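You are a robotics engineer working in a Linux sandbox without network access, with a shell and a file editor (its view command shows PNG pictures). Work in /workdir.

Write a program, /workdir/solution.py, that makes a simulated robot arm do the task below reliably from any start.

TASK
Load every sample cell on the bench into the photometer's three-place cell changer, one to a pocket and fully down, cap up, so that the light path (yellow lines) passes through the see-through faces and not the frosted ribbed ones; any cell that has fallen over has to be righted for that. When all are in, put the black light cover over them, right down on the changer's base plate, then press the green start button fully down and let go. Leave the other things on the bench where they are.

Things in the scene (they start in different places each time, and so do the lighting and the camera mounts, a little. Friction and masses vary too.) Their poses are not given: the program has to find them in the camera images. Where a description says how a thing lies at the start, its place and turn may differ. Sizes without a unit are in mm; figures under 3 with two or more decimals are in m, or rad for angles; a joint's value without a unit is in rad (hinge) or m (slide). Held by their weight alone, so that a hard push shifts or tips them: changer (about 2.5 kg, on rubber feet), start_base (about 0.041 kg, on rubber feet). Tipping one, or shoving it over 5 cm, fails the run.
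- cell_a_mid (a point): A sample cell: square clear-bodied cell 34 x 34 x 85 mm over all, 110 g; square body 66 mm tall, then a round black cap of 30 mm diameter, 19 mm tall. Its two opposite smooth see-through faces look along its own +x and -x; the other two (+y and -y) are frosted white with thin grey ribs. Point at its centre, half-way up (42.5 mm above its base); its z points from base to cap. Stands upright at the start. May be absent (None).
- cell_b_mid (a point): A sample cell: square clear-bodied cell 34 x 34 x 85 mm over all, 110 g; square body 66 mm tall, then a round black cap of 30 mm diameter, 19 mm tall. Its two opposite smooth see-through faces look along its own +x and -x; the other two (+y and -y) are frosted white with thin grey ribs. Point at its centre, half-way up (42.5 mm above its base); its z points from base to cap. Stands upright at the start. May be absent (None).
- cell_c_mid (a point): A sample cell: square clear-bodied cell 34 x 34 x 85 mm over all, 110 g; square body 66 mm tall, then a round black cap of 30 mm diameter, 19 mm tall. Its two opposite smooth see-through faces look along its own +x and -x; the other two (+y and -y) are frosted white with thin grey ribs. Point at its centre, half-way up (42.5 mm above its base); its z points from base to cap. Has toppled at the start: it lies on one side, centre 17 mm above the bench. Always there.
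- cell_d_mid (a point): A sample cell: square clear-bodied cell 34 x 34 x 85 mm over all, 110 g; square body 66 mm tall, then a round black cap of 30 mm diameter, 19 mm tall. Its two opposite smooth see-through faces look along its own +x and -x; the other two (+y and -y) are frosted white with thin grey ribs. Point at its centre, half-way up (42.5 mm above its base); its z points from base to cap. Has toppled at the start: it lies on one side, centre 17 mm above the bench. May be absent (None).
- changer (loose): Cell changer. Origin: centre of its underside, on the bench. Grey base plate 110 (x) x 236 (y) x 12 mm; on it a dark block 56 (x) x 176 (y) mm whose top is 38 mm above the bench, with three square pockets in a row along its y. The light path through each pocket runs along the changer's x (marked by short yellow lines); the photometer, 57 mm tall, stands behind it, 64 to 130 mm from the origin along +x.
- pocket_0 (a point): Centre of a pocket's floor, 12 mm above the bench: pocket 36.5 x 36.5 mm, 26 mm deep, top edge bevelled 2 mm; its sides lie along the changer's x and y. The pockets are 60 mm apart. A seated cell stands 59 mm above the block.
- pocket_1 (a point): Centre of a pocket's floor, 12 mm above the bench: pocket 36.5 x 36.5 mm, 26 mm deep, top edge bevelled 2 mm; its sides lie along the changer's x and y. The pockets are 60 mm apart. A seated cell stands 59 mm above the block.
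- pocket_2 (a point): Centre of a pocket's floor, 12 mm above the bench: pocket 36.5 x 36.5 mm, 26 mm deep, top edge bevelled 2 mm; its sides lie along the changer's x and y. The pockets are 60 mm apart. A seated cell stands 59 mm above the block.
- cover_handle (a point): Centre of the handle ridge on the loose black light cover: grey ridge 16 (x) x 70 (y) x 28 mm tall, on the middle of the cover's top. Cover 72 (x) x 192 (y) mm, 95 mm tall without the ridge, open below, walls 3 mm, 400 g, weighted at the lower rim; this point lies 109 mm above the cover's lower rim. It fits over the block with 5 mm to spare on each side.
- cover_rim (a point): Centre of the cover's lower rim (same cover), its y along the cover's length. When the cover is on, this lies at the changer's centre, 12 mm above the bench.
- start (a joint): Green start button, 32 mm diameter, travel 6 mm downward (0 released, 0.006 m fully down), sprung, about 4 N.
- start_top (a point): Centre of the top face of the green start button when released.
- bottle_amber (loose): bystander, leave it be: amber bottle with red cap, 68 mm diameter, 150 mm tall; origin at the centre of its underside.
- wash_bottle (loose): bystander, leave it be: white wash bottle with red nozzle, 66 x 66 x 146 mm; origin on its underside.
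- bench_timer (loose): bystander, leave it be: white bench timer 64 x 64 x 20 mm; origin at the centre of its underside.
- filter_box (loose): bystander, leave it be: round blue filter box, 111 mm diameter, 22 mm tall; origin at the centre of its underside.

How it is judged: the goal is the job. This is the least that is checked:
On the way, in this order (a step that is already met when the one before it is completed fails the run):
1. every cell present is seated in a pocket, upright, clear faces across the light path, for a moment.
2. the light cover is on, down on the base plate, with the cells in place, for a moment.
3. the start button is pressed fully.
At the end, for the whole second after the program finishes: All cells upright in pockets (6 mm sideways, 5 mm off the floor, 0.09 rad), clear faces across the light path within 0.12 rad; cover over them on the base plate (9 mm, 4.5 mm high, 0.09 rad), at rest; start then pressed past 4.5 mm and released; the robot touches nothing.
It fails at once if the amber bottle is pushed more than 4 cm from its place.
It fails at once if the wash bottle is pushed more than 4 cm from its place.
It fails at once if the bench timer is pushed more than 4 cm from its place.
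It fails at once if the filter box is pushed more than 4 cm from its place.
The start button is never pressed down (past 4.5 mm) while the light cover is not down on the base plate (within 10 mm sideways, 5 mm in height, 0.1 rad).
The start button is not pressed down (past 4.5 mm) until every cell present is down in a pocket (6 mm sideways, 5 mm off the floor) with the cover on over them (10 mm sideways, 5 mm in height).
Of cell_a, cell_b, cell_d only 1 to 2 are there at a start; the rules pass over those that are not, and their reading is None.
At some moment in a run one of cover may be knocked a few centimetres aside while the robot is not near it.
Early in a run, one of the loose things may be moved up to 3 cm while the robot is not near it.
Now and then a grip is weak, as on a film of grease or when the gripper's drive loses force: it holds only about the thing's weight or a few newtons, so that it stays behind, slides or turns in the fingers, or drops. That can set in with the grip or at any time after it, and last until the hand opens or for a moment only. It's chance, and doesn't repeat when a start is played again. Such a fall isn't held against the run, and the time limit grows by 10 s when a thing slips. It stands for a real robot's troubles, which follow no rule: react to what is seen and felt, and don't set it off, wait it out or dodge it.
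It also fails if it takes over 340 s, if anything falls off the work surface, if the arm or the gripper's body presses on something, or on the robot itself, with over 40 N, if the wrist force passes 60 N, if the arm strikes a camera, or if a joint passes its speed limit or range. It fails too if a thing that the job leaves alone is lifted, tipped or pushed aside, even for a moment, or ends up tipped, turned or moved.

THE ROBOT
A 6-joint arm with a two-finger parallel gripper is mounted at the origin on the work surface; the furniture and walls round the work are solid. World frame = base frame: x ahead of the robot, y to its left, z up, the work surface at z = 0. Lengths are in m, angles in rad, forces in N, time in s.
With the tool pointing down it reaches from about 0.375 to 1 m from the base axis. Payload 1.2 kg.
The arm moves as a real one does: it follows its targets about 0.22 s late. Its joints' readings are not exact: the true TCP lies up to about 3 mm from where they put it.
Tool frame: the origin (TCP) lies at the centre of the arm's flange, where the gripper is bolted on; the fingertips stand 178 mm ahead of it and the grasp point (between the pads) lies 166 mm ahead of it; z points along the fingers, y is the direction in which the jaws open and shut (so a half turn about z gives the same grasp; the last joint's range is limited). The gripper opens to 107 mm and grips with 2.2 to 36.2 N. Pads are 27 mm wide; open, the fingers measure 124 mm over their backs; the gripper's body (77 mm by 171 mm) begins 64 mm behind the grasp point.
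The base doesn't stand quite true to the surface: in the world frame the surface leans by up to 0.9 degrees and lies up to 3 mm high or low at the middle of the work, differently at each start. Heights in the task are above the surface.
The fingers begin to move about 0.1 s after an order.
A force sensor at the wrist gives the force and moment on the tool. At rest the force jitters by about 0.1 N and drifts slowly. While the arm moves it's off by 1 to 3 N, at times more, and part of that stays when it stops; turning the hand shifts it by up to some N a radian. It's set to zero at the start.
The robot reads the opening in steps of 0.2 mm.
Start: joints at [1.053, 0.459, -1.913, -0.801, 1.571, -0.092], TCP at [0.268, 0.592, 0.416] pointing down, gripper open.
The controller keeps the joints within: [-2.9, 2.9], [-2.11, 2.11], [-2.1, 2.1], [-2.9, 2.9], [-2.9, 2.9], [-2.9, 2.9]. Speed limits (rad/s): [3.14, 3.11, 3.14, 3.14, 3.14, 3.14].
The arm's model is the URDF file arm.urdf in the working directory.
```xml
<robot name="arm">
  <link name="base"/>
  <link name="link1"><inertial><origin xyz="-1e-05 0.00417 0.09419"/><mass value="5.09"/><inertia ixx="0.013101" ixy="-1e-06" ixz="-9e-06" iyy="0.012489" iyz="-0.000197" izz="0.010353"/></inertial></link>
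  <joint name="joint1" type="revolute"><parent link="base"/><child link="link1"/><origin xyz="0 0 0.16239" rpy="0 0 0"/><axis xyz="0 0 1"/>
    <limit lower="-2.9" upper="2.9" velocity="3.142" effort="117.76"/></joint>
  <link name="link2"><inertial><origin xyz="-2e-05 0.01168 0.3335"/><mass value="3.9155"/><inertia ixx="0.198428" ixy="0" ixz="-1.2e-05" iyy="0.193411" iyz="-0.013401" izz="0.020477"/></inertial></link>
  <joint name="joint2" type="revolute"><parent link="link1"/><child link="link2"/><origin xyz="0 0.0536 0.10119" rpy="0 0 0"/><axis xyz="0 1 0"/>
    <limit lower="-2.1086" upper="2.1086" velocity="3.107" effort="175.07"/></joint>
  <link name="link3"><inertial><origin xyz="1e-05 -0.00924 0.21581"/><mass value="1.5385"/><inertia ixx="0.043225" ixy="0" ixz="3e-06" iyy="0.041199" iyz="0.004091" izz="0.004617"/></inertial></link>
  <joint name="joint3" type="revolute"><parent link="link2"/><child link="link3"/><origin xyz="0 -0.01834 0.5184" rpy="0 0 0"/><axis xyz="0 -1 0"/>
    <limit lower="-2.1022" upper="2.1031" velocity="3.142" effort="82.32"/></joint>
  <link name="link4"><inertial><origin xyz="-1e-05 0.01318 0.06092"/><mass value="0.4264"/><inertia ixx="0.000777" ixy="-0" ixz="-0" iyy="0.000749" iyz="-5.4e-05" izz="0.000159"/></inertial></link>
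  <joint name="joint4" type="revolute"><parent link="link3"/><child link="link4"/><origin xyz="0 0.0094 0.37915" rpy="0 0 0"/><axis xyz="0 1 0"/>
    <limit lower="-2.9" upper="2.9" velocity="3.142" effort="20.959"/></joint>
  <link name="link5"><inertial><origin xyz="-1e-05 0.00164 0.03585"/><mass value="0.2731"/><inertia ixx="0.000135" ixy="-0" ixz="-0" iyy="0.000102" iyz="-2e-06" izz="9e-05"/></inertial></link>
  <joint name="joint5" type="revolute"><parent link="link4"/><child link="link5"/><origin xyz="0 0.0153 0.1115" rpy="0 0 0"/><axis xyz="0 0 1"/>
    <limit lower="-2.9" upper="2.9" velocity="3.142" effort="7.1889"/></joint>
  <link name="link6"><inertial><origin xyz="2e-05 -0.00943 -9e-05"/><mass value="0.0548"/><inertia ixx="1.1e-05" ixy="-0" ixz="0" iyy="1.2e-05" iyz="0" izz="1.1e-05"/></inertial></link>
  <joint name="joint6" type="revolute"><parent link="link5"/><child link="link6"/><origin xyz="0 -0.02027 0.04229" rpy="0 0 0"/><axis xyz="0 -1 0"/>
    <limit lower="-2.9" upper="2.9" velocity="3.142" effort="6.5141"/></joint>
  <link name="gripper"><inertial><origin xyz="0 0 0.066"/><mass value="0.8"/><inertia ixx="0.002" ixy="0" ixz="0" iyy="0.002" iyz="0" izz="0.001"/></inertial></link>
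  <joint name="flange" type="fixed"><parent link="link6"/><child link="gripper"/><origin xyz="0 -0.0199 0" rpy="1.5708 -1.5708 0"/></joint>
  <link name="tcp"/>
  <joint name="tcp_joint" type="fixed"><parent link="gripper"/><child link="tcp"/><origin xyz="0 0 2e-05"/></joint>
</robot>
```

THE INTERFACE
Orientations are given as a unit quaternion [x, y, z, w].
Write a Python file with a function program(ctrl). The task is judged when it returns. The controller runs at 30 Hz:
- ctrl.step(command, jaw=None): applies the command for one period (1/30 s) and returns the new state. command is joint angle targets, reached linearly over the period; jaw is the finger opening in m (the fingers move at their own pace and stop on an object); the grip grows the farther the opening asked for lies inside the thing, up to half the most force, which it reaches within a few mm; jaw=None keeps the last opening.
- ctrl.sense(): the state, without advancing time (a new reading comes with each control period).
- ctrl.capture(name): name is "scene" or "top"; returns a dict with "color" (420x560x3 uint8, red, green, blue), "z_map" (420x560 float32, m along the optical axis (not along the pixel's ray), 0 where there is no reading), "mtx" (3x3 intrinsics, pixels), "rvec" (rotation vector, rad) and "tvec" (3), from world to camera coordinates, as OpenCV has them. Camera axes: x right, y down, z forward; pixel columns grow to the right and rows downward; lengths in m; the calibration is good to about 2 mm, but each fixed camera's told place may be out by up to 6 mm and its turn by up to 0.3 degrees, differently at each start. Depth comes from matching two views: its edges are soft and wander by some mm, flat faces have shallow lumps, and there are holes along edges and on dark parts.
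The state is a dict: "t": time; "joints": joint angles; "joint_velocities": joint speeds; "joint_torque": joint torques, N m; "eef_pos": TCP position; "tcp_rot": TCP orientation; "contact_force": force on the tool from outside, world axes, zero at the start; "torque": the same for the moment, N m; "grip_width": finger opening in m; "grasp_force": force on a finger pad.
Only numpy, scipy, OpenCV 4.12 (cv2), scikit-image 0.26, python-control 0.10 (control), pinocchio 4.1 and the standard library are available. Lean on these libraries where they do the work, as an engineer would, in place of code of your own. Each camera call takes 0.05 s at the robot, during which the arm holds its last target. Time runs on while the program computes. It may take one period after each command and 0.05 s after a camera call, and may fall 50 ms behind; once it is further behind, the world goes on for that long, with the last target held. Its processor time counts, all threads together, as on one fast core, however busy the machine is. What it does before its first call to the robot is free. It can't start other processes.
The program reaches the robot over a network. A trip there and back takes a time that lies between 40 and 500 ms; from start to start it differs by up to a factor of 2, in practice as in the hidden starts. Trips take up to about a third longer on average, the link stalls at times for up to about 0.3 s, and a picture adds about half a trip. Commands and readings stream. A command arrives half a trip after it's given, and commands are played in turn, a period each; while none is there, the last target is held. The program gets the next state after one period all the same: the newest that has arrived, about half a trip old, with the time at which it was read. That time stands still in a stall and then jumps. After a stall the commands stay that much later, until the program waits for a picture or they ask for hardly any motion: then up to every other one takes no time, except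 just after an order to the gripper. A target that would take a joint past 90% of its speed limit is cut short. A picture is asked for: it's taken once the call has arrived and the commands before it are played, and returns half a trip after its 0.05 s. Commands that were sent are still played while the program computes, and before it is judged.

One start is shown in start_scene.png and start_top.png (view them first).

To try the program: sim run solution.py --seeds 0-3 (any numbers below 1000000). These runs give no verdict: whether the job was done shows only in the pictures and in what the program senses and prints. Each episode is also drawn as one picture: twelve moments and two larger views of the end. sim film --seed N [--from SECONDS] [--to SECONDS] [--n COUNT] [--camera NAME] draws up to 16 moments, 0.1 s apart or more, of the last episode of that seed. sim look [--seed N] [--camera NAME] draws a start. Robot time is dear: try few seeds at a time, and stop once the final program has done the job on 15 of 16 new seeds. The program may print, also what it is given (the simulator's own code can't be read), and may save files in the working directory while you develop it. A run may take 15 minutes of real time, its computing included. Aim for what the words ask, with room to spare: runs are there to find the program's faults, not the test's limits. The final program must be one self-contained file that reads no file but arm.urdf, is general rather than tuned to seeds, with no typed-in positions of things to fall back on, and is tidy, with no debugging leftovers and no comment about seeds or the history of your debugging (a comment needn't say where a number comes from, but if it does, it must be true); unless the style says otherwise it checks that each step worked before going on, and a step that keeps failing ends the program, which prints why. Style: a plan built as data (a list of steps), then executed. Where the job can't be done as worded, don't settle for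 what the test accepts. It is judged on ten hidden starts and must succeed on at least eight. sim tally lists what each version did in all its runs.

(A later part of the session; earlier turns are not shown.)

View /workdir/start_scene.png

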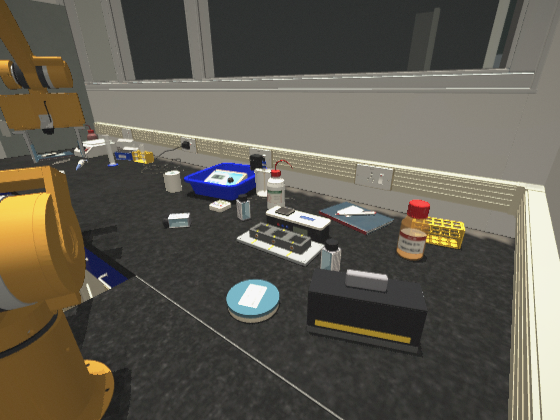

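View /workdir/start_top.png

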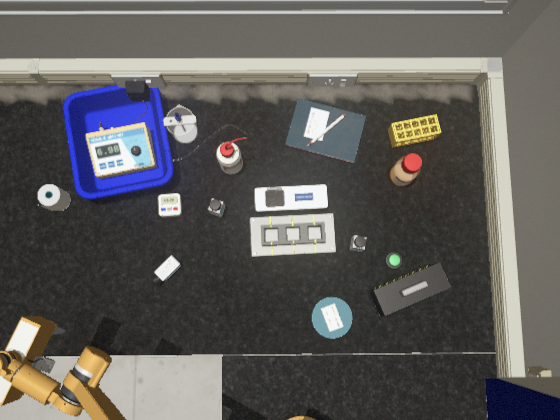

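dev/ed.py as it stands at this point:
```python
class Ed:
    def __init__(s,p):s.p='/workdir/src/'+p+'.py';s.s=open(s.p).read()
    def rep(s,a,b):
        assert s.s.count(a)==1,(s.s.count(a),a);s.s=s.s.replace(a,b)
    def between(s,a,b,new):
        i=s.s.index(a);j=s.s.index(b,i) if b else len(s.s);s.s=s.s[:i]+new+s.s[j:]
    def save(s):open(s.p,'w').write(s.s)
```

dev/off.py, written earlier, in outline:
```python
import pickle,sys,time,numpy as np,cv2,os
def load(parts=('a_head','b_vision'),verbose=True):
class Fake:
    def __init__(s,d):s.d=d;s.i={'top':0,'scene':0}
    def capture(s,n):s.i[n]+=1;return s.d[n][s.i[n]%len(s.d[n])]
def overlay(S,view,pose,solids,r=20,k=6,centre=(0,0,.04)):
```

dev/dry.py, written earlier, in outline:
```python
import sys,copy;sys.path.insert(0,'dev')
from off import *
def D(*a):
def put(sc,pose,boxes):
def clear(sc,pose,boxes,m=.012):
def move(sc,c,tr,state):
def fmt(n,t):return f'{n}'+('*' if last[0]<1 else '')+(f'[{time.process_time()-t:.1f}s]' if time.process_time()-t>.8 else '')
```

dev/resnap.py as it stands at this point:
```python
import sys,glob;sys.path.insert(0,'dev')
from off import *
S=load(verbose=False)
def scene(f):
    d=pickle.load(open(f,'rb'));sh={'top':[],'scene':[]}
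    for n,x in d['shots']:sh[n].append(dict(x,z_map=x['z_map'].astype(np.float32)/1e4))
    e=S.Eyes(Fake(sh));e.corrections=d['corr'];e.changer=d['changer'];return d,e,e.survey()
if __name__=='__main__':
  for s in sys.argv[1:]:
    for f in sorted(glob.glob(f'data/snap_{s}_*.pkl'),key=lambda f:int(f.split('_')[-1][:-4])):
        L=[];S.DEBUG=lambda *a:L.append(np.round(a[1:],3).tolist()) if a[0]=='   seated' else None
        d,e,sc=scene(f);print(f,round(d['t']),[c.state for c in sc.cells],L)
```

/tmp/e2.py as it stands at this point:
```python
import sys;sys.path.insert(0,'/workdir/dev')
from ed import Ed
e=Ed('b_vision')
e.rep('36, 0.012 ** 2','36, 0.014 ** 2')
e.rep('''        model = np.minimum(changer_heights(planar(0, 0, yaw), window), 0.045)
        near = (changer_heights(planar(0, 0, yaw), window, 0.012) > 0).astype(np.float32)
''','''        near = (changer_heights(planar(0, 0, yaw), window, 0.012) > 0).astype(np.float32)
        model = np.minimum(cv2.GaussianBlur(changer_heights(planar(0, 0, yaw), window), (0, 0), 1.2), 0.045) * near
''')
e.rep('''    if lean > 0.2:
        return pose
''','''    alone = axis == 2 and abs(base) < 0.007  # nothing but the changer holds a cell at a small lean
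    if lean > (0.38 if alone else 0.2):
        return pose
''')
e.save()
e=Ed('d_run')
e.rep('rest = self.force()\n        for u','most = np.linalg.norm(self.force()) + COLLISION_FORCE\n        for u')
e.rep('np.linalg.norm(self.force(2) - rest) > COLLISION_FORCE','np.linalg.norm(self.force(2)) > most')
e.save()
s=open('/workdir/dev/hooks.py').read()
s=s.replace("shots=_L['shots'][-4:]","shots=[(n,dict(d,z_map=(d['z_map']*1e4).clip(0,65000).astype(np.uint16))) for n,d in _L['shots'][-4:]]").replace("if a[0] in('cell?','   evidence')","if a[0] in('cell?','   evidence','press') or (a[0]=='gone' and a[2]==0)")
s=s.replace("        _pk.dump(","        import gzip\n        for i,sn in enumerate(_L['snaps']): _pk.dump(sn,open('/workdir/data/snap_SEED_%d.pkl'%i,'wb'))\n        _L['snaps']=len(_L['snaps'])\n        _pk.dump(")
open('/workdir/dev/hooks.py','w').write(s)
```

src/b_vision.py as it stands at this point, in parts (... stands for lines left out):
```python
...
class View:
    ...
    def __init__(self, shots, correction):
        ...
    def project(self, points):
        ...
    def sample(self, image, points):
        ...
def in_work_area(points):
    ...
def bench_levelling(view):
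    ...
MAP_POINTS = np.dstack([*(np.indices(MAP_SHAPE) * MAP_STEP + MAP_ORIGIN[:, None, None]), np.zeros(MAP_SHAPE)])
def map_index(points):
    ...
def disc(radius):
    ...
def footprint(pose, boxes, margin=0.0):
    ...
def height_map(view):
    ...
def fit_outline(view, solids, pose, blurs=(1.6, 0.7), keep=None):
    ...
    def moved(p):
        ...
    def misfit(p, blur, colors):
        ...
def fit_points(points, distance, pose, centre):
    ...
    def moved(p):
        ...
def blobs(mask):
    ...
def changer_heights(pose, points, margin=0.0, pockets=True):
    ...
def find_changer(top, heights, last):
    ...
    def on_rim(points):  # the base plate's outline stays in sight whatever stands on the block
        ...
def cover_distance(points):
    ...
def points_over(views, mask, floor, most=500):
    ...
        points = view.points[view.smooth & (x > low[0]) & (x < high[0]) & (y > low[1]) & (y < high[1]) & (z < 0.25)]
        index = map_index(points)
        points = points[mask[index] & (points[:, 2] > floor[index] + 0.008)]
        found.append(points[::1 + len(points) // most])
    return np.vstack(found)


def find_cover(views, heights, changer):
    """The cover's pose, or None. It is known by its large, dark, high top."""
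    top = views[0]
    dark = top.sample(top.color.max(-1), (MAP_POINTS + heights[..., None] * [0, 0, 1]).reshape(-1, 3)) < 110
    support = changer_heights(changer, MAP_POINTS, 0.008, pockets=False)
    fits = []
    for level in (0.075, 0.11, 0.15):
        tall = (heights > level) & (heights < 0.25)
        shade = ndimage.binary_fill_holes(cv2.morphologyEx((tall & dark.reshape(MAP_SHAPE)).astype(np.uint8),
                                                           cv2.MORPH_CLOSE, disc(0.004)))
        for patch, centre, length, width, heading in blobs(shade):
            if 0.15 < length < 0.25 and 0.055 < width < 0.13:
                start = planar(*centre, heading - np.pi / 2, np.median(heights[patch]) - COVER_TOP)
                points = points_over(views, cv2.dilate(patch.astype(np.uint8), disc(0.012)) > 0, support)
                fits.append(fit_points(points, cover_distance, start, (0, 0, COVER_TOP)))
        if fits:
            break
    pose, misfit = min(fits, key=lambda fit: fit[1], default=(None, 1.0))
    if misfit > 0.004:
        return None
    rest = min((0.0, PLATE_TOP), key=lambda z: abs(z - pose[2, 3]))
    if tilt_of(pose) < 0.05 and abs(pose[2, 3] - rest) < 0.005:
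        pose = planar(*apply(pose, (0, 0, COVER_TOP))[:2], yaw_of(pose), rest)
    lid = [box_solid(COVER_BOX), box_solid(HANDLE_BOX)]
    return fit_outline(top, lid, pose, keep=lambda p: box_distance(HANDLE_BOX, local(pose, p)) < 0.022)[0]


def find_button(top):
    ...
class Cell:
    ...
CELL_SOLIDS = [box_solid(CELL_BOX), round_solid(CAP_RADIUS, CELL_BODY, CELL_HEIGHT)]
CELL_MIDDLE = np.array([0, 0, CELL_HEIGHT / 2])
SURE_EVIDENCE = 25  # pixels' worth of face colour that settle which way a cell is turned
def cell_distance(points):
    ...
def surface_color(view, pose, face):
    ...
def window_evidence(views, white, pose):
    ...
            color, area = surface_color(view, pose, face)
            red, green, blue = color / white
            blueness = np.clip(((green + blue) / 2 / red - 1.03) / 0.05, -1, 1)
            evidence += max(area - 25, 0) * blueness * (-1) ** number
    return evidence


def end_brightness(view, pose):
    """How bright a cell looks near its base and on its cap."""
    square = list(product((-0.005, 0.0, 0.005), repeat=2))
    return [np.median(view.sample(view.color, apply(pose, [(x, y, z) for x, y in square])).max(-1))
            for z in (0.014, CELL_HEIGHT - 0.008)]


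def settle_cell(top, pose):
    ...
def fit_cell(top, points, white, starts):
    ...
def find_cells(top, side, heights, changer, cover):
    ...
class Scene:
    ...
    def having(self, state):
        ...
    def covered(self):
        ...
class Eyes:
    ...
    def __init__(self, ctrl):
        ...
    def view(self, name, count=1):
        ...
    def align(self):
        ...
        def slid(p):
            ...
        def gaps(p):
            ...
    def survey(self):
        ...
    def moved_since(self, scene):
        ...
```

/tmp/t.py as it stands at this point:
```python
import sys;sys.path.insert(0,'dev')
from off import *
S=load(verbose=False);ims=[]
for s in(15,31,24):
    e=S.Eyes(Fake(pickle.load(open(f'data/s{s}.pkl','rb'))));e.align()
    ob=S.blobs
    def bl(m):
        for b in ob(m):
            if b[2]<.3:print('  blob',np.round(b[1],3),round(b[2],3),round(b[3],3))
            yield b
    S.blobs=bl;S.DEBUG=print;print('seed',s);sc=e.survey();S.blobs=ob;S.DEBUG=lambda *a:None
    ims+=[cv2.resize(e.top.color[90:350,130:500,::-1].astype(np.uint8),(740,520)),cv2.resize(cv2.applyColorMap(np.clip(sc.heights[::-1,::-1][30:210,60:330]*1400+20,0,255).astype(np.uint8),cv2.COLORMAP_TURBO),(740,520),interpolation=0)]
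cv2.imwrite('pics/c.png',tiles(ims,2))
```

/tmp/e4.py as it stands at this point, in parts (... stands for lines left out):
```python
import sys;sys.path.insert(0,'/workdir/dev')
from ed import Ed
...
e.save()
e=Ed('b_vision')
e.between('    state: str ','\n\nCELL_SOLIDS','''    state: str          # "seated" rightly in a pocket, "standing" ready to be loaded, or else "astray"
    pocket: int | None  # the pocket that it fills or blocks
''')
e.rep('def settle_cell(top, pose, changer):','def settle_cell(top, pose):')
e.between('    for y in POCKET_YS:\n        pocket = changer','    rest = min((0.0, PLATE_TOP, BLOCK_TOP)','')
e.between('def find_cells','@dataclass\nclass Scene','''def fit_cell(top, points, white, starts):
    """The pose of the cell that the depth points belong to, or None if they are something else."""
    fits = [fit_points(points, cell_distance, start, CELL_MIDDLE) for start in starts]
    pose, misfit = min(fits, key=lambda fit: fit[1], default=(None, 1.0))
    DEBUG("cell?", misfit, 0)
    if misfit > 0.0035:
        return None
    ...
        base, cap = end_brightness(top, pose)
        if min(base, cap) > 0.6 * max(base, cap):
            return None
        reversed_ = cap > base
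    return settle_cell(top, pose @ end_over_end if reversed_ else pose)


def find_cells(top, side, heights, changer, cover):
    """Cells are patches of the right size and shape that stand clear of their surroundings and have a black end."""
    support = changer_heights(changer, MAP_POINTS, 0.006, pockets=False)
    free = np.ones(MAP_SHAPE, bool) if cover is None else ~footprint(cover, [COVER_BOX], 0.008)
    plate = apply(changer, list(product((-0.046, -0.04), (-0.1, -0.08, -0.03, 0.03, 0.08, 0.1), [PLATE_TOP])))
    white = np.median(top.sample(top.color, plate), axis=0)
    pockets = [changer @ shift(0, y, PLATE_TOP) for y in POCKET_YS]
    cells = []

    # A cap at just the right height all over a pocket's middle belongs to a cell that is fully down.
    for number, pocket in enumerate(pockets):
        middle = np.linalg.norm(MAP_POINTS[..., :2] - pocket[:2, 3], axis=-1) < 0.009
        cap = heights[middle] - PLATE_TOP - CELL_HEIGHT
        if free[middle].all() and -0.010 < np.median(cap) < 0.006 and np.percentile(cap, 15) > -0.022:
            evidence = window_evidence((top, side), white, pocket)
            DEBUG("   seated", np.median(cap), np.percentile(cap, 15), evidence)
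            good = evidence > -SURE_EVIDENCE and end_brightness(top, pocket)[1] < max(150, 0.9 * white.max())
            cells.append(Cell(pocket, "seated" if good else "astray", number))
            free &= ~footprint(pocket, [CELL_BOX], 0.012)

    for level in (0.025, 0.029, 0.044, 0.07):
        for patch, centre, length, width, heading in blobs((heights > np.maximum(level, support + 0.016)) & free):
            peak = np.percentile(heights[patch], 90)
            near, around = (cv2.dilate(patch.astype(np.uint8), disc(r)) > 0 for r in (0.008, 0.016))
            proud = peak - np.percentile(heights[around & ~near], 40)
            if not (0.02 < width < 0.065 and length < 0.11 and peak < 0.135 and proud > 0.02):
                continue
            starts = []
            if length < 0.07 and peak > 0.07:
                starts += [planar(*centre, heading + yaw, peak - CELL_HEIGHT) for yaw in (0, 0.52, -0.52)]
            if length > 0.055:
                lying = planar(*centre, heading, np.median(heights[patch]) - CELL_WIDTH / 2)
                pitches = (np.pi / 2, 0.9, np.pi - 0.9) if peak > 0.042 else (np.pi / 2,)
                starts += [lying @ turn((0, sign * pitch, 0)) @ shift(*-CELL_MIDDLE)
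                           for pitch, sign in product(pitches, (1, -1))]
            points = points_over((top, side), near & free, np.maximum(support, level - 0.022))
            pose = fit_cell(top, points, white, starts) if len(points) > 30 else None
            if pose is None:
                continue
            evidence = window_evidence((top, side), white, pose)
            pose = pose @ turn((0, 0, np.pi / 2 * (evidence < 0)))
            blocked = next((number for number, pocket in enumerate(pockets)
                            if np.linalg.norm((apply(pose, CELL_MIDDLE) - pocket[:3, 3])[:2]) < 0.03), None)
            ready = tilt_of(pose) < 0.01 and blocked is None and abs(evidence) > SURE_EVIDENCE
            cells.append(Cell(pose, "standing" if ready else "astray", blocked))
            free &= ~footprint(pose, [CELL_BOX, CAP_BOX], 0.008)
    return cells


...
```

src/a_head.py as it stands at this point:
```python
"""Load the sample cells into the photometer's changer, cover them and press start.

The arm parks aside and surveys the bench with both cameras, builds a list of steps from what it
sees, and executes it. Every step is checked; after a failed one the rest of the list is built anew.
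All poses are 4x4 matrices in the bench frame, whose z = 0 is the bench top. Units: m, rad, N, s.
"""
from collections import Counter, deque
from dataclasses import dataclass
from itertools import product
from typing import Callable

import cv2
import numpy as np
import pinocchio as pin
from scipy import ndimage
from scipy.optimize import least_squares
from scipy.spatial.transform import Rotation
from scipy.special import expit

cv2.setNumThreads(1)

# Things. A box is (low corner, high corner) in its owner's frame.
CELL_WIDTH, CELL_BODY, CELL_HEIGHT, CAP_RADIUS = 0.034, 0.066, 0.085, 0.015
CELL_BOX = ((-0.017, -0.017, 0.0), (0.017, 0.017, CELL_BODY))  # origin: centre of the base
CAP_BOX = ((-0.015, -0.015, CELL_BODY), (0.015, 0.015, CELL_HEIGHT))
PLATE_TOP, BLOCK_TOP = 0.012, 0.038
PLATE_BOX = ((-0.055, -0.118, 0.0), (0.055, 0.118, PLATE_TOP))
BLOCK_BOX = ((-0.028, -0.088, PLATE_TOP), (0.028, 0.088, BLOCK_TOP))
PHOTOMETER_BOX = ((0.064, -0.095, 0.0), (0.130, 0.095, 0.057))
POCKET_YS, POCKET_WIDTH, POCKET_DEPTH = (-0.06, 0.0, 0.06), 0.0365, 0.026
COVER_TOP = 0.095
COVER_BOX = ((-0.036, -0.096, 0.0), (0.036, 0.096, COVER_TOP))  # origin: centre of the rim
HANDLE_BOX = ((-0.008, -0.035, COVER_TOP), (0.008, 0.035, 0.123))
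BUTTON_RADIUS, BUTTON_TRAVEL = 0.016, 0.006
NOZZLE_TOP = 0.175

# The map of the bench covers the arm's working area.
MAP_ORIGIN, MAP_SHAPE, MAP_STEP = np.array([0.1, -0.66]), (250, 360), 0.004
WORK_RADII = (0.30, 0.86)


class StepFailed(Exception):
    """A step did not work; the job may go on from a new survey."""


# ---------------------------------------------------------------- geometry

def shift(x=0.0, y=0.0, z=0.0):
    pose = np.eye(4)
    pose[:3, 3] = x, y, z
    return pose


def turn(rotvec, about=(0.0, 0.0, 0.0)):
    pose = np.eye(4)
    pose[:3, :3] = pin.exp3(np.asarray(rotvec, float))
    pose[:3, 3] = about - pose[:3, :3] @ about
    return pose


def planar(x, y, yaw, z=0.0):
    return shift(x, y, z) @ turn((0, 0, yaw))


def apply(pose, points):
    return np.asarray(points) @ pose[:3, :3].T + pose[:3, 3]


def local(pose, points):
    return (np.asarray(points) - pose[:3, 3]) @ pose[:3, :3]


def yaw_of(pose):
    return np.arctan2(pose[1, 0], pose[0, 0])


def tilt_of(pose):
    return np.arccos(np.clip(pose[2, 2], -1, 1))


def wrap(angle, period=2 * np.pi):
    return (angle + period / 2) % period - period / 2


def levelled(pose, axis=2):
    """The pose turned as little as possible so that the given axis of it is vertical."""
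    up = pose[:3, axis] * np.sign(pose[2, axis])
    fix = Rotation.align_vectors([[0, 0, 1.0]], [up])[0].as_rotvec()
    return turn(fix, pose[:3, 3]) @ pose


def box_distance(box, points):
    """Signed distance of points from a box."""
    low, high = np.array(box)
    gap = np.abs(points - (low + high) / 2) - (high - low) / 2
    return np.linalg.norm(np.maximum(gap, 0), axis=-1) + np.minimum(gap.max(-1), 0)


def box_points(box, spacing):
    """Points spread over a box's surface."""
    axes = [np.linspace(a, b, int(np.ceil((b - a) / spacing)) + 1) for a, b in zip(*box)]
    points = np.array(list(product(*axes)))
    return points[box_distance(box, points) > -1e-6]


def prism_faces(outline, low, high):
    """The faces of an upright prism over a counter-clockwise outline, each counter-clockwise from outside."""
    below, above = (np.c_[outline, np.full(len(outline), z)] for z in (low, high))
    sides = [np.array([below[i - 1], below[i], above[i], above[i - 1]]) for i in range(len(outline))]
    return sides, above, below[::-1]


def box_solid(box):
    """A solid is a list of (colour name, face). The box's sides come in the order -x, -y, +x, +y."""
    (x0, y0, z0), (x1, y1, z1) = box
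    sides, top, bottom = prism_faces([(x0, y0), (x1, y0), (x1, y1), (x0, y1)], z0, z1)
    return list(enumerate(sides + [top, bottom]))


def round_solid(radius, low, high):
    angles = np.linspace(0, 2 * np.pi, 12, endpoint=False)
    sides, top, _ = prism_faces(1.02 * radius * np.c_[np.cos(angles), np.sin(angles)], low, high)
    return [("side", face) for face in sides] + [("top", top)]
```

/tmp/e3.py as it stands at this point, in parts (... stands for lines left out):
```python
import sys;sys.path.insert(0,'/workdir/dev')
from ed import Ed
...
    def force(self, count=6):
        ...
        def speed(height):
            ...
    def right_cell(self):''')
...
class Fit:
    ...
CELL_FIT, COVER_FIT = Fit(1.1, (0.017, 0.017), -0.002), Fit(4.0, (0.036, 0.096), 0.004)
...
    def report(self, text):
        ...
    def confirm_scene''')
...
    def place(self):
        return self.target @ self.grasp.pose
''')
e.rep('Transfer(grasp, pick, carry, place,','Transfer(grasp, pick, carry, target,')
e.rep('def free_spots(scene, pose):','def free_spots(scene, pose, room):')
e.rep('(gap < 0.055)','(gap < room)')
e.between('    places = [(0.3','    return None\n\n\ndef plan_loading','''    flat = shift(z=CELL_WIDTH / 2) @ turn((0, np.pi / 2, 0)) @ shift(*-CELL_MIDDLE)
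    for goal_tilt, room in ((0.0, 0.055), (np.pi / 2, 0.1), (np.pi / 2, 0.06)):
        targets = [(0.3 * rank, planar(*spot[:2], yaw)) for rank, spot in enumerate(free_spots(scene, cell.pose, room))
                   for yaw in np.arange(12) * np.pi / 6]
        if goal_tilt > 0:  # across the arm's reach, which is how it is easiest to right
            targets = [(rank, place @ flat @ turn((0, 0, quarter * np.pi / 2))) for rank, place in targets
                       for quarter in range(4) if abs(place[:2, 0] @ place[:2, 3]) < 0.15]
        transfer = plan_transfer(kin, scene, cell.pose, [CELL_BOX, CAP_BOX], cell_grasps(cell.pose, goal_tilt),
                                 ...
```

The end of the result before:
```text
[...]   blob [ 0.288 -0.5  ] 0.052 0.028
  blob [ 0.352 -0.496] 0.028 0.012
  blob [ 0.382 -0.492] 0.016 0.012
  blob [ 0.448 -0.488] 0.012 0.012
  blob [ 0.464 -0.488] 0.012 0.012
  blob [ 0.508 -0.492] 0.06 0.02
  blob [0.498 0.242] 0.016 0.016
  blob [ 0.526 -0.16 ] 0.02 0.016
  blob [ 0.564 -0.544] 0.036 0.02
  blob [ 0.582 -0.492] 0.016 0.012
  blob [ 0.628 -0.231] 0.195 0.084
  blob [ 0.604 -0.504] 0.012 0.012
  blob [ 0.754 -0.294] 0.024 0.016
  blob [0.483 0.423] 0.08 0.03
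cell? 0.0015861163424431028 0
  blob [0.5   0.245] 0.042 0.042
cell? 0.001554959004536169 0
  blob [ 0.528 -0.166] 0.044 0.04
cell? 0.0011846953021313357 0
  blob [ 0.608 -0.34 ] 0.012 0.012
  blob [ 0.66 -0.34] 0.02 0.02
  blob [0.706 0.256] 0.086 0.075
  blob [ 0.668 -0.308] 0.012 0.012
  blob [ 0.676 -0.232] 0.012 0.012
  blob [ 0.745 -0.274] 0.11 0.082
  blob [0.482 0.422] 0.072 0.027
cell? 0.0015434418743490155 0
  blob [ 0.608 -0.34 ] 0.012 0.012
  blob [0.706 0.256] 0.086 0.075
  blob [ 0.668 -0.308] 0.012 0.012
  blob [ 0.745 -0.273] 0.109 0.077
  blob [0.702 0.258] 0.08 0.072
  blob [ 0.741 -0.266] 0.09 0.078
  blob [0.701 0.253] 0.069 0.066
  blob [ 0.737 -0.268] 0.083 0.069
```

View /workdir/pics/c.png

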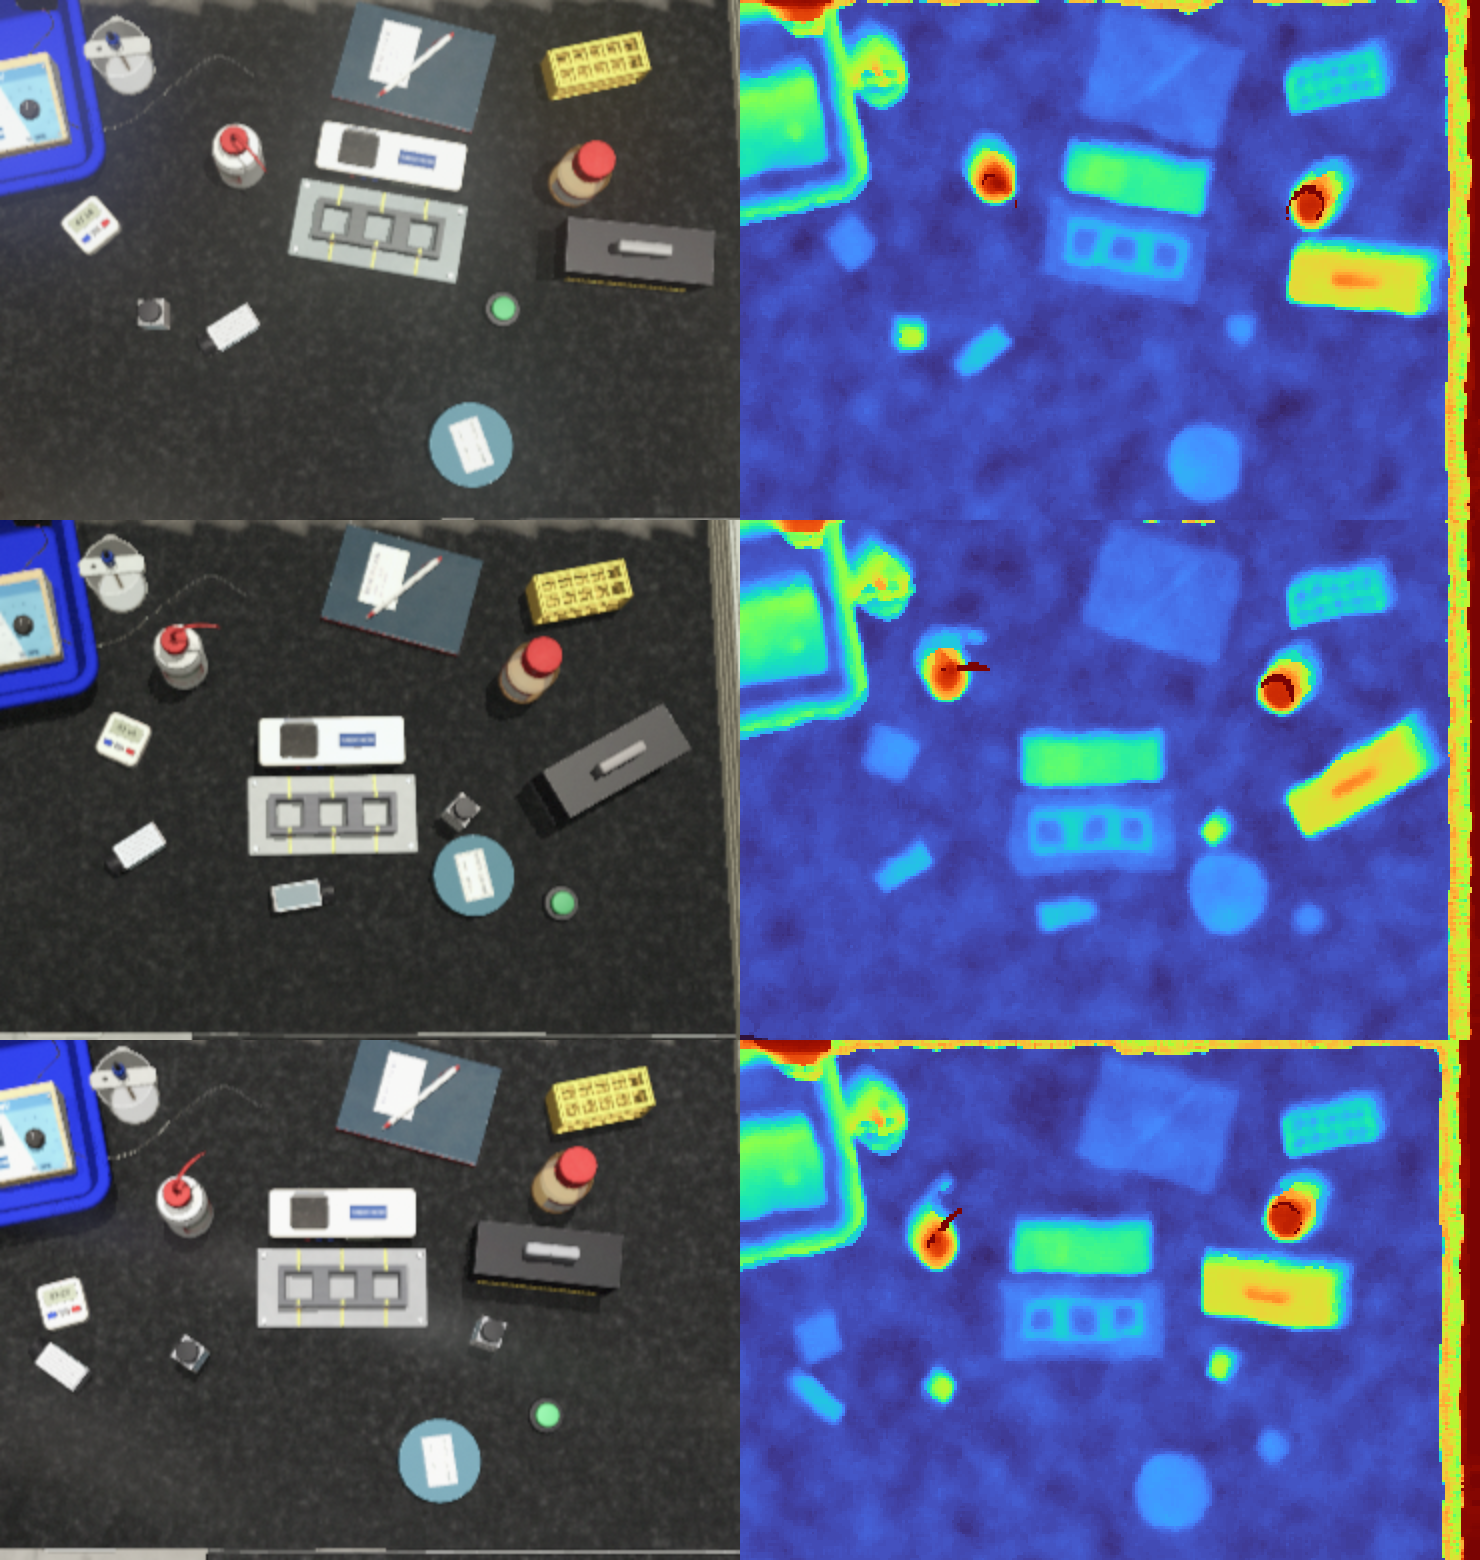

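```bash
cd /workdir; cat > /tmp/e5.py <<'E'
import sys;sys.path.insert(0,'/workdir/dev')
from ed import Ed
e=Ed('b_vision')
e.between('def find_cover','    rest = min((0.0, PLATE_TOP), key','''def cover_fits(views, heights, changer):
    """Poses and misfits of the cover on each high, broad patch of the map, the likeliest first."""
    top = views[0]
    dark = top.sample(top.color.max(-1), (MAP_POINTS + heights[..., None] * [0, 0, 1]).reshape(-1, 3)) < 130
    dark = cv2.morphologyEx(dark.reshape(MAP_SHAPE).astype(np.uint8), cv2.MORPH_CLOSE, disc(0.016)) > 0
    support = changer_heights(changer, MAP_POINTS, 0.008, pockets=False)
    for (low, high), allowed in product(((0.075, 0.142), (0.06, 0.25), (0.11, 0.25), (0.15, 0.25)), (True, dark)):
        band = ((heights > low) & (heights < high) & allowed).astype(np.uint8)
        for patch, centre, length, width, heading in blobs(cv2.morphologyEx(band, cv2.MORPH_OPEN, disc(0.02))):
            if 0.15 < length < 0.24 and 0.055 < width < 0.12:
                start = planar(*centre, heading - np.pi / 2, np.median(heights[patch]) - COVER_TOP)
                points = points_over(views, cv2.dilate(patch.astype(np.uint8), disc(0.012)) > 0, support)
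                pose, _ = fit_points(points, cover_distance, start, (0, 0, COVER_TOP))
                yield fit_points(points, cover_distance, pose, (0, 0, COVER_TOP))


def find_cover(views, heights, changer):
    """The cover's pose, or None."""
    top = views[0]
    pose = next((pose for pose, misfit in cover_fits(views, heights, changer) if not DEBUG("cover?", misfit) and misfit < 0.0032), None)
    if pose is None:
        return None
''')
e.save()
E
python3 /tmp/e5.py; cat > /tmp/t.py <<'E'
import sys;sys.path.insert(0,'dev')
from off import *
from itertools import product
S=load(verbose=False)
for s in range(48):
    e=S.Eyes(Fake(pickle.load(open(f'data/s{s}.pkl','rb'))));e.align()
    got=[];cv=[];of=S.fit_cell;S.DEBUG=lambda *a:cv.append(round(a[1]*1e3,1)) if a[0]=='cover?' else None
    def fc(top,points,white,starts):
        pose=min((S.fit_points(points,S.cell_distance,st,S.CELL_MIDDLE) for st in starts),key=lambda f:f[1])[0]
        if abs(pose[2,2])<.5 and not any(np.linalg.norm(S.apply(pose,S.CELL_MIDDLE)-S.apply(g,S.CELL_MIDDLE))<.03 for g in got):got.append(pose)
        return of(top,points,white,starts)
    S.fit_cell=fc;sc=e.survey();S.fit_cell=of;top=e.top
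    for p in got:
        mid=S.apply(p,S.CELL_MIDDLE);ax=p[:3,2]*(1,1,0)
        body=S.planar(*mid[:2],np.arctan2(ax[1],ax[0]),.017)@S.turn((0,np.pi/2,0))@S.shift(z=-.033)
        b2,res=S.fit_outline(top,S.CELL_SOLIDS[:1],body,(2.5,1.2,.7))
        frosted=top.sample(top.color,S.apply(b2,[(-.017,0,.033)])).max()>205
        if (b2[1,2]>0)!=frosted:b2=b2@S.turn((np.pi,0,0),np.array((0,0,.033)))
        out=[]
        for q in(b2,b2@S.turn((np.pi,0,0),np.array((0,0,.033)))):
            P=S.apply(q,[(x,y,z) for x,y,z in product((-.008,0,.008),(-.008,0,.008),(.069,.073,.077,.081))])
            h=sc.heights[S.map_index(P)].mean()
            d=sc.side.sample(sc.side.depth,P);v=d>0;fill=np.mean(np.clip((d-sc.side.project(P)[1])[v]/.025,-.4,1)) if v.any() else 0
            out.append((h*1e3,-fill,-np.median(sc.side.sample(sc.side.color,P).max(-1))))
        print(s,cv,'c' if frosted else 'd','res %.2f'%res,'shift %.1f'%(1e3*(mid-S.apply(b2,(0,0,.033)))@b2[:3,2]),np.round(np.subtract(*out),2))
E
python3 /tmp/t.py
```

```text
0 [np.float64(1.6)] c res 0.01 shift 9.3 [ 17.56   1.01 -60.  ]
1 [np.float64(1.7)] c res 0.02 shift 10.1 [28.3   1.27  4.  ]
2 [np.float64(1.4)] d res 0.05 shift 6.5 [ 16.1   -0.25 178.5 ]
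2 [np.float64(1.4)] c res 0.02 shift 8.5 [  20.71    1.14 -141.  ]
3 [np.float64(1.5)] c res 0.02 shift 7.3 [ 24.53   1.01 -16.  ]
4 [np.float64(1.5)] d res 0.06 shift 7.9 [ 16.73  -0.08 175.  ]
4 [np.float64(1.5)] c res 0.02 shift 12.0 [ 20.98   1.13 -81.5 ]
5 [np.float64(1.6)] c res 0.02 shift 9.2 [ 21.3    0.84 -65.5 ]
6 [np.float64(1.6)] d res 0.05 shift 8.6 [ 19.58   0.03 175.  ]
6 [np.float64(1.6)] c res 0.01 shift 11.6 [  23.34    1.24 -112.  ]
7 [np.float64(1.6)] d res 0.05 shift 8.5 [ 17.09  -0.04 110.  ]
7 [np.float64(1.6)] c res 0.02 shift 9.4 [  21.83    0.68 -148.  ]
8 [np.float64(1.5)] c res 0.01 shift 9.9 [  23.92    0.79 -124.  ]
9 [np.float64(1.6)] d res 0.06 shift 6.8 [16.41  1.07  4.  ]
9 [np.float64(1.6)] c res 0.01 shift 8.7 [  24.84    0.75 -104.  ]
10 [np.float64(1.5)] c res 0.02 shift 9.6 [ 17.44   1.31 -98.  ]
11 [np.float64(1.6)] c res 0.02 shift 8.2 [  18.53    0.87 -108.  ]
11 [np.float64(1.6)] d res 0.05 shift 7.8 [22.9   0.58 13.  ]
12 [np.float64(1.5)] c res 0.01 shift 8.4 [  21.8     0.64 -144.  ]
12 [np.float64(1.5)] d res 0.03 shift 10.5 [ 24.27   0.04 201.  ]
13 [np.float64(1.3)] c res 0.02 shift 15.6 [30.91  1.05  0.  ]
14 [np.float64(1.6)] d res 0.06 shift 6.9 [ 16.99  -0.08 160.5 ]
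14 [np.float64(1.6)] c res 0.03 shift 8.9 [25.09  1.3  -7.5 ]
15 [np.float64(1.6)] c res 0.02 shift 12.9 [23.41  1.19 -5.5 ]
16 [np.float64(1.6)] c res 0.02 shift 11.0 [  22.21    0.85 -148.  ]
16 [np.float64(1.6)] d res 0.05 shift 7.9 [ 16.39  -0.04 125.  ]
17 [np.float64(1.5)] c res 0.02 shift 10.1 [  21.49    1.12 -109.5 ]
18 [np.float64(1.7)] c res 0.02 shift 12.3 [22.99  1.17  4.5 ]
19 [np.float64(1.6)] c res 0.02 shift 9.5 [ 22.91   0.9  -62.  ]
20 [np.float64(1.6)] c res 0.02 shift 11.4 [ 29.87   1.27 -31.5 ]
21 [np.float64(1.6)] c res 0.02 shift 9.5 [ 24.25   0.99 -23.  ]
22 [np.float64(1.5)] d res 0.05 shift 9.9 [23.38  1.06 -8.  ]
22 [np.float64(1.5)] c res 0.01 shift 6.9 [ 22.18   0.8  -41.5 ]
23 [np.float64(1.6)] c res 0.01 shift 5.9 [16.32  1.25  4.  ]
23 [np.float64(1.6)] d res 0.05 shift 8.7 [ 24.31  -0.21 162.  ]
24 [np.float64(1.5)] c res 0.05 shift 7.4 [  23.45    0.62 -127.  ]
25 [np.float64(1.5)] d res 0.08 shift 6.9 [ 16.    -0.13 194.  ]
25 [np.float64(1.5)] d res 0.02 shift -11.3 [-24.74  -1.1  106.5 ]
26 [np.float64(1.6)] c res 0.02 shift 12.2 [  27.61    1.02 -102.5 ]
27 [np.float64(1.6)] c res 0.01 shift 9.1 [20.93  1.28 -2.5 ]
27 [np.float64(1.6)] d res 0.05 shift 9.0 [21.75  0.97  6.  ]
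28 [np.float64(1.5)] c res 0.02 shift 9.8 [  20.57    0.81 -122.  ]
29 [np.float64(1.5)] c res 0.01 shift 9.5 [24.1   0.11 17.5 ]
30 [np.float64(1.5)] c res 0.02 shift 9.9 [ 26.52   1.17 -56.5 ]
31 [np.float64(1.6)] d res 0.05 shift 10.2 [23.32  0.2  81.  ]
31 [np.float64(1.6)] c res 0.02 shift 12.3 [23.28  1.3  -4.  ]
32 [np.float64(1.5)] d res 0.05 shift 8.1 [ 18.24  -0.06 140.5 ]
32 [np.float64(1.5)] c res 0.01 shift 12.0 [  26.32    0.71 -133.  ]
33 [np.float64(1.5)] c res 0.01 shift 13.3 [31.58  1.21  1.  ]
34 [np.float64(1.3)] c res 0.02 shift 9.7 [  22.22    0.92 -131.5 ]
34 [np.float64(1.3)] d res 0.04 shift 9.1 [ 21.87  -0.15 157.  ]
35 [np.float64(1.4)] c res 0.02 shift 11.9 [ 24.28   1.24 -88.  ]
35 [np.float64(1.4)] d res 0.04 shift 8.0 [ 25.07  -0.06 179.5 ]
36 [np.float64(1.7)] c res 0.01 shift 8.7 [ 21.63   1.04 -91.5 ]
36 [np.float64(1.7)] d res 0.05 shift 9.3 [ 17.26  -0.33 188.5 ]
37 [np.float64(1.7)] c res 0.01 shift 12.6 [ 28.61   1.3  -50.5 ]
38 [np.float64(1.8)] d res 0.04 shift 8.2 [ 23.89   0.02 201.  ]
38 [np.float64(1.8)] c res 0.02 shift 9.7 [  21.23    0.8  -152.  ]
39 [np.float64(1.5)] c res 0.02 shift 11.4 [ 30.9   1.3 -59.5]
40 [np.float64(1.6)] c res 0.02 shift 10.8 [ 19.48   1.11 -60.  ]
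41 [np.float64(1.6)] c res 0.02 shift 13.4 [ 31.16   1.23 -16.5 ]
42 [np.float64(1.7)] c res 0.01 shift 11.4 [ 29.43   1.22 -84.5 ]
43 [np.float64(1.6)] c res 0.01 shift 12.1 [ 24.17   1.22 -98.  ]
44 [np.float64(1.5)] d res 0.05 shift 7.7 [ 21.47   0.14 179.5 ]
44 [np.float64(1.5)] c res 0.02 shift 10.9 [  23.67    1.02 -111.5 ]
45 [np.float64(1.5)] d res 0.05 shift 7.7 [ 10.67  -0.1  179.  ]
45 [np.float64(1.5)] c res 0.01 shift 10.7 [  19.65    1.07 -134.  ]
46 [np.float64(1.6)] c res 0.02 shift 13.9 [ 29.59   0.86 -99.  ]
47 [np.float64(1.5)] c res 0.01 shift 10.7 [ 19.91   1.15 -96.5 ]
47 [np.float64(1.5)] d res 0.04 shift 6.1 [ 15.54   0.02 114.5 ]
```

```bash
cd /workdir; cat > /tmp/e6.py <<'E'
import sys;sys.path.insert(0,'/workdir/dev')
from ed import Ed
e=Ed('b_vision')
e.between('def end_brightness','def find_cells','''def brightness(view, pose, along):
    """How bright a cell looks at a height on its axis."""
    square = [(x, y, along) for x, y in product((-0.005, 0.0, 0.005), repeat=2)]
    return np.median(view.sample(view.color, apply(pose, square)).max(-1))


def cap_is_up(top, pose, white):
    return brightness(top, pose, CELL_HEIGHT) < max(150, 0.9 * white.max())


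def come_to_rest(pose, axis):
    """A cell's pose with one axis made vertical, put down on the bench or changer if it is about that high."""
    middle = apply(pose, CELL_MIDDLE)
    base = middle[2] - (CELL_HEIGHT if axis == 2 else CELL_WIDTH) / 2
    rest = min((0.0, PLATE_TOP, BLOCK_TOP), key=lambda z: abs(z - base))
    middle[2] += rest - base if abs(rest - base) < 0.007 else 0
    pose = levelled(pose, axis)
    return shift(*middle - apply(pose, CELL_MIDDLE)) @ pose


def fit_cell(top, heights, points, white, starts):
    """The pose of the cell that the depth points belong to, or None if they are something else.

    Depth gives the rough pose; if the cell stands or lies flat, its outline gives the exact one.
    """
    fits = [fit_points(points, cell_distance, start, CELL_MIDDLE) for start in starts]
    pose, misfit = min(fits, key=lambda fit: fit[1], default=(None, 1.0))
    if misfit > 0.0035:
        return None
    end_over_end = turn((np.pi, 0, 0), CELL_MIDDLE)
    pose = pose if pose[2, 2] > 0 else pose @ end_over_end

    on_bench = abs(pose[2, 3]) < 0.008  # only the changer can hold a cell at a small lean
    if tilt_of(pose) < (0.38 if on_bench else 0.2):
        pose = come_to_rest(pose, 2)
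        if not cap_is_up(top, pose, white):
            return pose @ end_over_end
        fits = [fit_outline(top, CELL_SOLIDS, pose @ turn((0, 0, yaw)), (1.2, 0.7)) for yaw in (0, 0.52, -0.52)]
        return min(fits, key=lambda fit: fit[1])[0]

    if pose[2, 2] < 0.2:
        pose = come_to_rest(pose, int(np.argmax(np.abs(pose[2, :2])))) @ shift(z=(CELL_HEIGHT - CELL_BODY) / 2)
        pose = fit_outline(top, CELL_SOLIDS[:1], pose, (2.5, 1.2, 0.7))[0]
        cap = np.array(list(product((-0.008, 0, 0.008), (-0.008, 0, 0.008), (0.070, 0.074, 0.078))))

        def missing_cap(candidate):
            lacking = candidate[2, 3] + CAP_RADIUS - heights[map_index(apply(candidate, cap))]
            return np.abs(lacking).mean() + 1e-4 * brightness(top, candidate, 0.077)

        pose = min(pose, pose @ turn((np.pi, 0, 0), (0, 0, CELL_BODY / 2)), key=missing_cap)
    else:
        pose = min(pose, pose @ end_over_end, key=lambda end: brightness(top, end, 0.075) - brightness(top, end, 0.02))
    return pose if pose[2, 2] > 0.7 or brightness(top, pose, 0.077) < 0.65 * brightness(top, pose, 0.03) else None


''')
e.rep('end_brightness(top, pocket)[1] < max(150, 0.9 * white.max())','cap_is_up(top, pocket, white)')
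e.rep('fit_cell(top, points, white, starts) if','fit_cell(top, heights, points, white, starts) if')
e.save()
e=Ed('a_head');e.rep('about - pose[:3, :3] @ about','np.subtract(about, pose[:3, :3] @ about)');e.save()
E
python3 /tmp/e6.py; cat > /tmp/t.py <<'E'
import sys;sys.argv=['',0,0];sys.path.insert(0,'dev')
from dry import *
import collections
# map of direct righting on an empty bench: position x cap heading
e=S.Eyes(Fake(pickle.load(open(f'data/s0.pkl','rb'))));e.align();sc=e.survey();S.DEBUG=D
for c in sc.cells:clear(sc,c.pose,CB)
sc.cells=[]
for y in S.POCKET_YS[:2]:sc.cells.append(S.Cell(sc.changer@S.shift(0,y,.012),'seated',0));put(sc,sc.cells[-1].pose,CB)
for xy in[(.38,.2),(.42,.2),(.46,.1),(.5,.0),(.5,.2),(.5,.35),(.55,.33)]:
    row=[]
    for h in np.arange(12)*np.pi/6:
        p=S.planar(*xy,h+np.arctan2(xy[1],xy[0]),.017)@S.turn((0,np.pi/2,0))@S.shift(*-S.CELL_MIDDLE)
        tr=S.plan_standing(k,sc,S.Cell(p,'astray',None))
        row.append('---' if tr is None else '%3d'%np.degrees(last[1]) if tr.target[2,2]>.9 else 'lay')
    print(xy,round(np.hypot(*xy),2),*row)
print([np.round(s[:2],2) for s in S.free_spots(sc,p,.1)]);print([np.round(s[:2],2) for s in S.free_spots(sc,p,.055)])
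E
python3 /tmp/t.py
```

```text
(0.38, 0.2) 0.43  30  45  30  45  45  15 lay  14  45  30  14  14
(0.42, 0.2) 0.47  30  30  30  45  45  30  29  30  45  30  14  14
(0.46, 0.1) 0.47  14  14  30  45  44  30  30  30  45  45  14  14
(0.5, 0.0) 0.5  30  30  30  30  45  45  30  45  45  30  14  14
(0.5, 0.2) 0.54  14  14  15  45  45  45  45  45  45  30 lay  14
(0.5, 0.35) 0.61  14  14  30  30  45  44  45  45  45 lay lay lay
(0.55, 0.33) 0.64 lay  14  14  29  45  45  45  45  45 lay lay lay
[array([0.54, 0.19]), array([0.55, 0.24]), array([0.52, 0.14]), array([0.52, 0.09]), array([0.55, 0.3 ]), array([0.5 , 0.23]), array([0.49, 0.18]), array([0.5 , 0.28]), array([0.48, 0.12]), array([0.51, 0.33])]
[array([0.54, 0.18]), array([0.54, 0.13]), array([0.56, 0.24]), array([0.59, 0.28]), array([0.51, 0.22]), array([0.52, 0.08]), array([0.54, 0.28]), array([0.5 , 0.17]), array([0.49, 0.12]), array([0.48, 0.26])]
```

```bash
cd /workdir; cat > /tmp/e7.py <<'E'
import sys;sys.path.insert(0,'/workdir/dev')
from ed import Ed
e=Ed('c_plan')
e.between("        if goal_tilt > 0:  #","        transfer = plan_transfer",'''        if goal_tilt > 0:  # cap to the arm's left, where the leaning hand is clear of the forearm
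            targets = [(rank, place @ flat @ turn((0, 0, quarter * np.pi / 2))) for rank, place in targets
                       if 1.4 < wrap(yaw_of(place) - np.arctan2(place[1, 3], place[0, 3])) < 2.7 for quarter in range(4)]
''')
e.save()
E
python3 /tmp/e7.py; export OPENBLAS_NUM_THREADS=1; for i in 0 12 24 36; do python3 dev/dry.py $i $((i+12)) > /tmp/dry$i.txt 2>&1 & done; wait; cat /tmp/dry{0,12,24,36}.txt;  python3 dev/resnap.py 10 7 1 3 | cut -c1-70 | awk '{$2="";print}' | tr '\n' ';' | sed 's/data.snap_//g;s/.pkl//g;s/\[\[[^;]*//g'
```

```text
0 sas P L L S L C | knocked: c c c c B | drops: lay-S-L S-L S-L lay-S-L
1 as P L S L C | knocked: c c c B | drops: lay*-S-L lay-S-L lay-S-L lay-S-L
2 aas P L S L lay S L C | knocked: c B | drops: S*-L S-L S-L lay-S-L
3 sa P L S L C | knocked: c c c c c B | drops: S-L S-L S-L STUCK0s[[0.53, -0.26, 0.017]]
4 aas P L S L S L C | knocked: c c B | drops: STUCK0s[[0.418, -0.062, 0.017]] S*-L S-L S-L
5 sas P L L* S L C | knocked: c c c c B | drops: S-L lay-S-L lay-S-L S-L
6 aas P L S L S L C | knocked: B | drops: lay-S-L S-L S-L lay-S-L
7 aas P L S L S L C | knocked: e c B | drops: S-L S-L S-L lay-S-L
8 sas P L L S L C | knocked: c c c c B | drops: lay*-lay[1.1s]-lay[0.9s]-lay[0.9s]-lay[0.9s]-lay[0.9s]-lay[0.8s]-lay-lay[0.9s]-lay[0.9s]-lay[0.9s]-lay-LOOP S-L S-L S-L
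9 aas P L S L S L C | knocked: c c c c c c B | drops: S-L S-L S-L lay-S-L
10 sa P L S L C | knocked: c c B | drops: lay-S-L S-L S-L STUCK0s[[0.53, -0.176, 0.017]]
11 saa P L S L S L C | knocked: c B | drops: S-L lay-S-L lay-S-L S*-L
12 aas P L S* L S L C | knocked: c c B | drops: lay-S-L S-L S-L S-L
13 sa P L S L C | knocked: c c c c c B | drops: S-L lay-S-L lay-S-L lay-S-L
14 aa P S L S L C | knocked: c c e c c B | drops: S-L S-L S-L S-L
15 as P L S L C | knocked: c c B | drops: S-L lay-S-L lay-S-L S-L
16 asa P L S L lay S L C | knocked: c c c B | drops: S-L S-L lay-S-L S*-L
17 as P L S L C | knocked: c B | drops: STUCK0s[[0.593, -0.18, 0.017]] S-L S*-L S*-L
18 as P L S L C | knocked: c c c B | drops: lay-S-L lay-S-L S-L S-L
19 as P L S L C | knocked: e c c B | drops: S-L S-L S-L lay-S-L
20 as P L S L C* | knocked: B | drops: STUCK1s[[0.538, -0.004, 0.017]] S-L lay-S-L S-L
21 as P L S L C | knocked: c c c c B | drops: lay-S-L S-L S-L S-L
22 aaa P S L S L S L C | knocked: c c c c B | drops: lay-S-L S-L S-L lay-lay[1.2s]-lay[1.4s]-lay[1.4s]-lay[0.9s]-lay[0.9s]-lay[1.4s]-lay[1.2s]-lay[1.2s]-lay-lay-lay[0.8s]-LOOP
23 aa P S L S L C | knocked: c c c B | drops: S-L lay-S-L S*-L S-L
24 ass P L L lay S L C | knocked: c B | drops: lay-S-L S-L S-L lay-S-L
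25 aas P L S L S L C | knocked: c c c c c B | drops: S-L lay-S-L lay-S-L S-L
26 ssa P L L S L C | knocked: c c c c c B | drops: S-L S-L S-L S-L
27 aas P L S L lay S L C | knocked: c B | drops: S-L S-L lay-S-L lay-lay[1.2s]-lay[1.2s]-lay[1.2s]-lay[1.3s]-lay[1.2s]-lay[1.3s]-lay[1.2s]-lay[1.2s]-lay[0.8s]-lay[0.9s]-lay-LOOP
28 as P L S L C | knocked: c c c c B | drops: S-L S*-L S-L S-L
29 sas P L L S L C | knocked: c c c c B | drops: S-L lay-S-L lay-S-L S*-L
30 sa P L lay S L C | knocked: c c B | drops: S-L S-L S-L lay-S-L
31 aas P L S L S L C | knocked: c c c c c B | drops: lay[0.8s]-lay-lay[0.8s]-lay-lay-lay[0.8s]-lay-lay-lay-lay-lay[0.9s]-lay[1.2s]-LOOP S-L S-L S-L
32 asa P L S L lay S L C | knocked: c c c c c B | drops: S-L S-L lay-lay[1.0s]-lay-lay-lay-lay[1.2s]-lay[1.2s]-lay[1.2s]-lay[1.3s]-lay[1.2s]-lay[1.2s]-lay[1.2s]-LOOP S*-L
33 as P L S L C | knocked: c c c c B | drops: S-L lay-S-L S-L lay-S-L
34 aa P S L S L C | knocked: B | drops: lay-S-L S-L S-L S-L
35 aa P S L S L C | knocked: c c c B | drops: S-L lay-S-L S-L S-L
36 aas P L S L S L C | knocked: c c B | drops: lay-S-L S-L S-L S*-L
37 as P L S L C | knocked: c c c c B | drops: lay*-S-L S-L S-L S-L
38 aas P L S L S L C | knocked: c B | drops: S*-L S-L S-L lay-S-L
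39 as P Lt S L C | knocked: c c c B | drops: S-L S-L S-L lay-S-L
40 sas P L L S* L C | knocked: e B | drops: S-L lay-S-L S-L S-L
41 ass P L L S L C | knocked: c c* c c c B | drops: S-L lay-S-L lay-S-L lay-S-L
42 as P L S L C | knocked: c c B | drops: S-L S-L S-L S*-L
43 ass P L L S L C | knocked: c e c c e B | drops: S*-L S-L S-L S-L
44 aa P S L lay S L C | knocked: B | drops: lay*-S-L S-L S-L S-L
45 aa P S L S L C | knocked: c c c B | drops: S-L S-L S-L S-L
46 ass P L L S L C | knocked: c c c c c c c B | drops: S-L lay-S-L S-L S-L
47 aas P L S L S L C | knocked: c c B | drops: lay-S-L S-L S-L S*-L
10_0  ['standing', 'astray'] [];10_1  ['standing', 'astray'] [];10_2  ['seated', 'astray'] ;10_3  ['seated', 'standing'] ;10_4  ['seated', 'standing'] ;10_5  ['seated', 'seated'] ;10_6  ['seated', 'seated'] ;10_7  ['seated', 'standing'] ;10_8  ['seated', 'seated'] ;10_9  ['seated', 'seated'] ;10_10  [] [];10_11  [] [];7_0  ['astray', 'astray', 'standing'] [];7_1  ['astray', 'astray', 'standing'] [];7_2  ['seated', 'astray', 'astray'] ;7_3  ['seated', 'astray', 'astray'] ;7_4  ['seated', 'standing', 'astray'] ;7_5  ['seated', 'seated', 'astray'] ;7_6  ['seated', 'seated', 'standing'] ;7_7  ['seated', 'seated', 'seated'] ;7_8  [] [];7_9  [] [];1_0  ['standing', 'astray'] [];1_1  ['astray', 'standing'] [];1_2  ['seated', 'astray'] ;1_3  ['seated', 'astray'] ;1_4  ['seated', 'standing'] ;1_5  ['seated', 'seated'] ;1_6  [] [];1_7  [] [];3_0  ['standing', 'astray'] [];3_1  ['standing', 'astray'] [];3_2  ['seated', 'astray'] ;3_3  ['seated', 'astray'] ;3_4  ['seated', 'standing'] ;3_5  ['seated', 'standing'] ;3_6  ['seated', 'seated'] ;3_7  [] [];3_8  [] [];
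```

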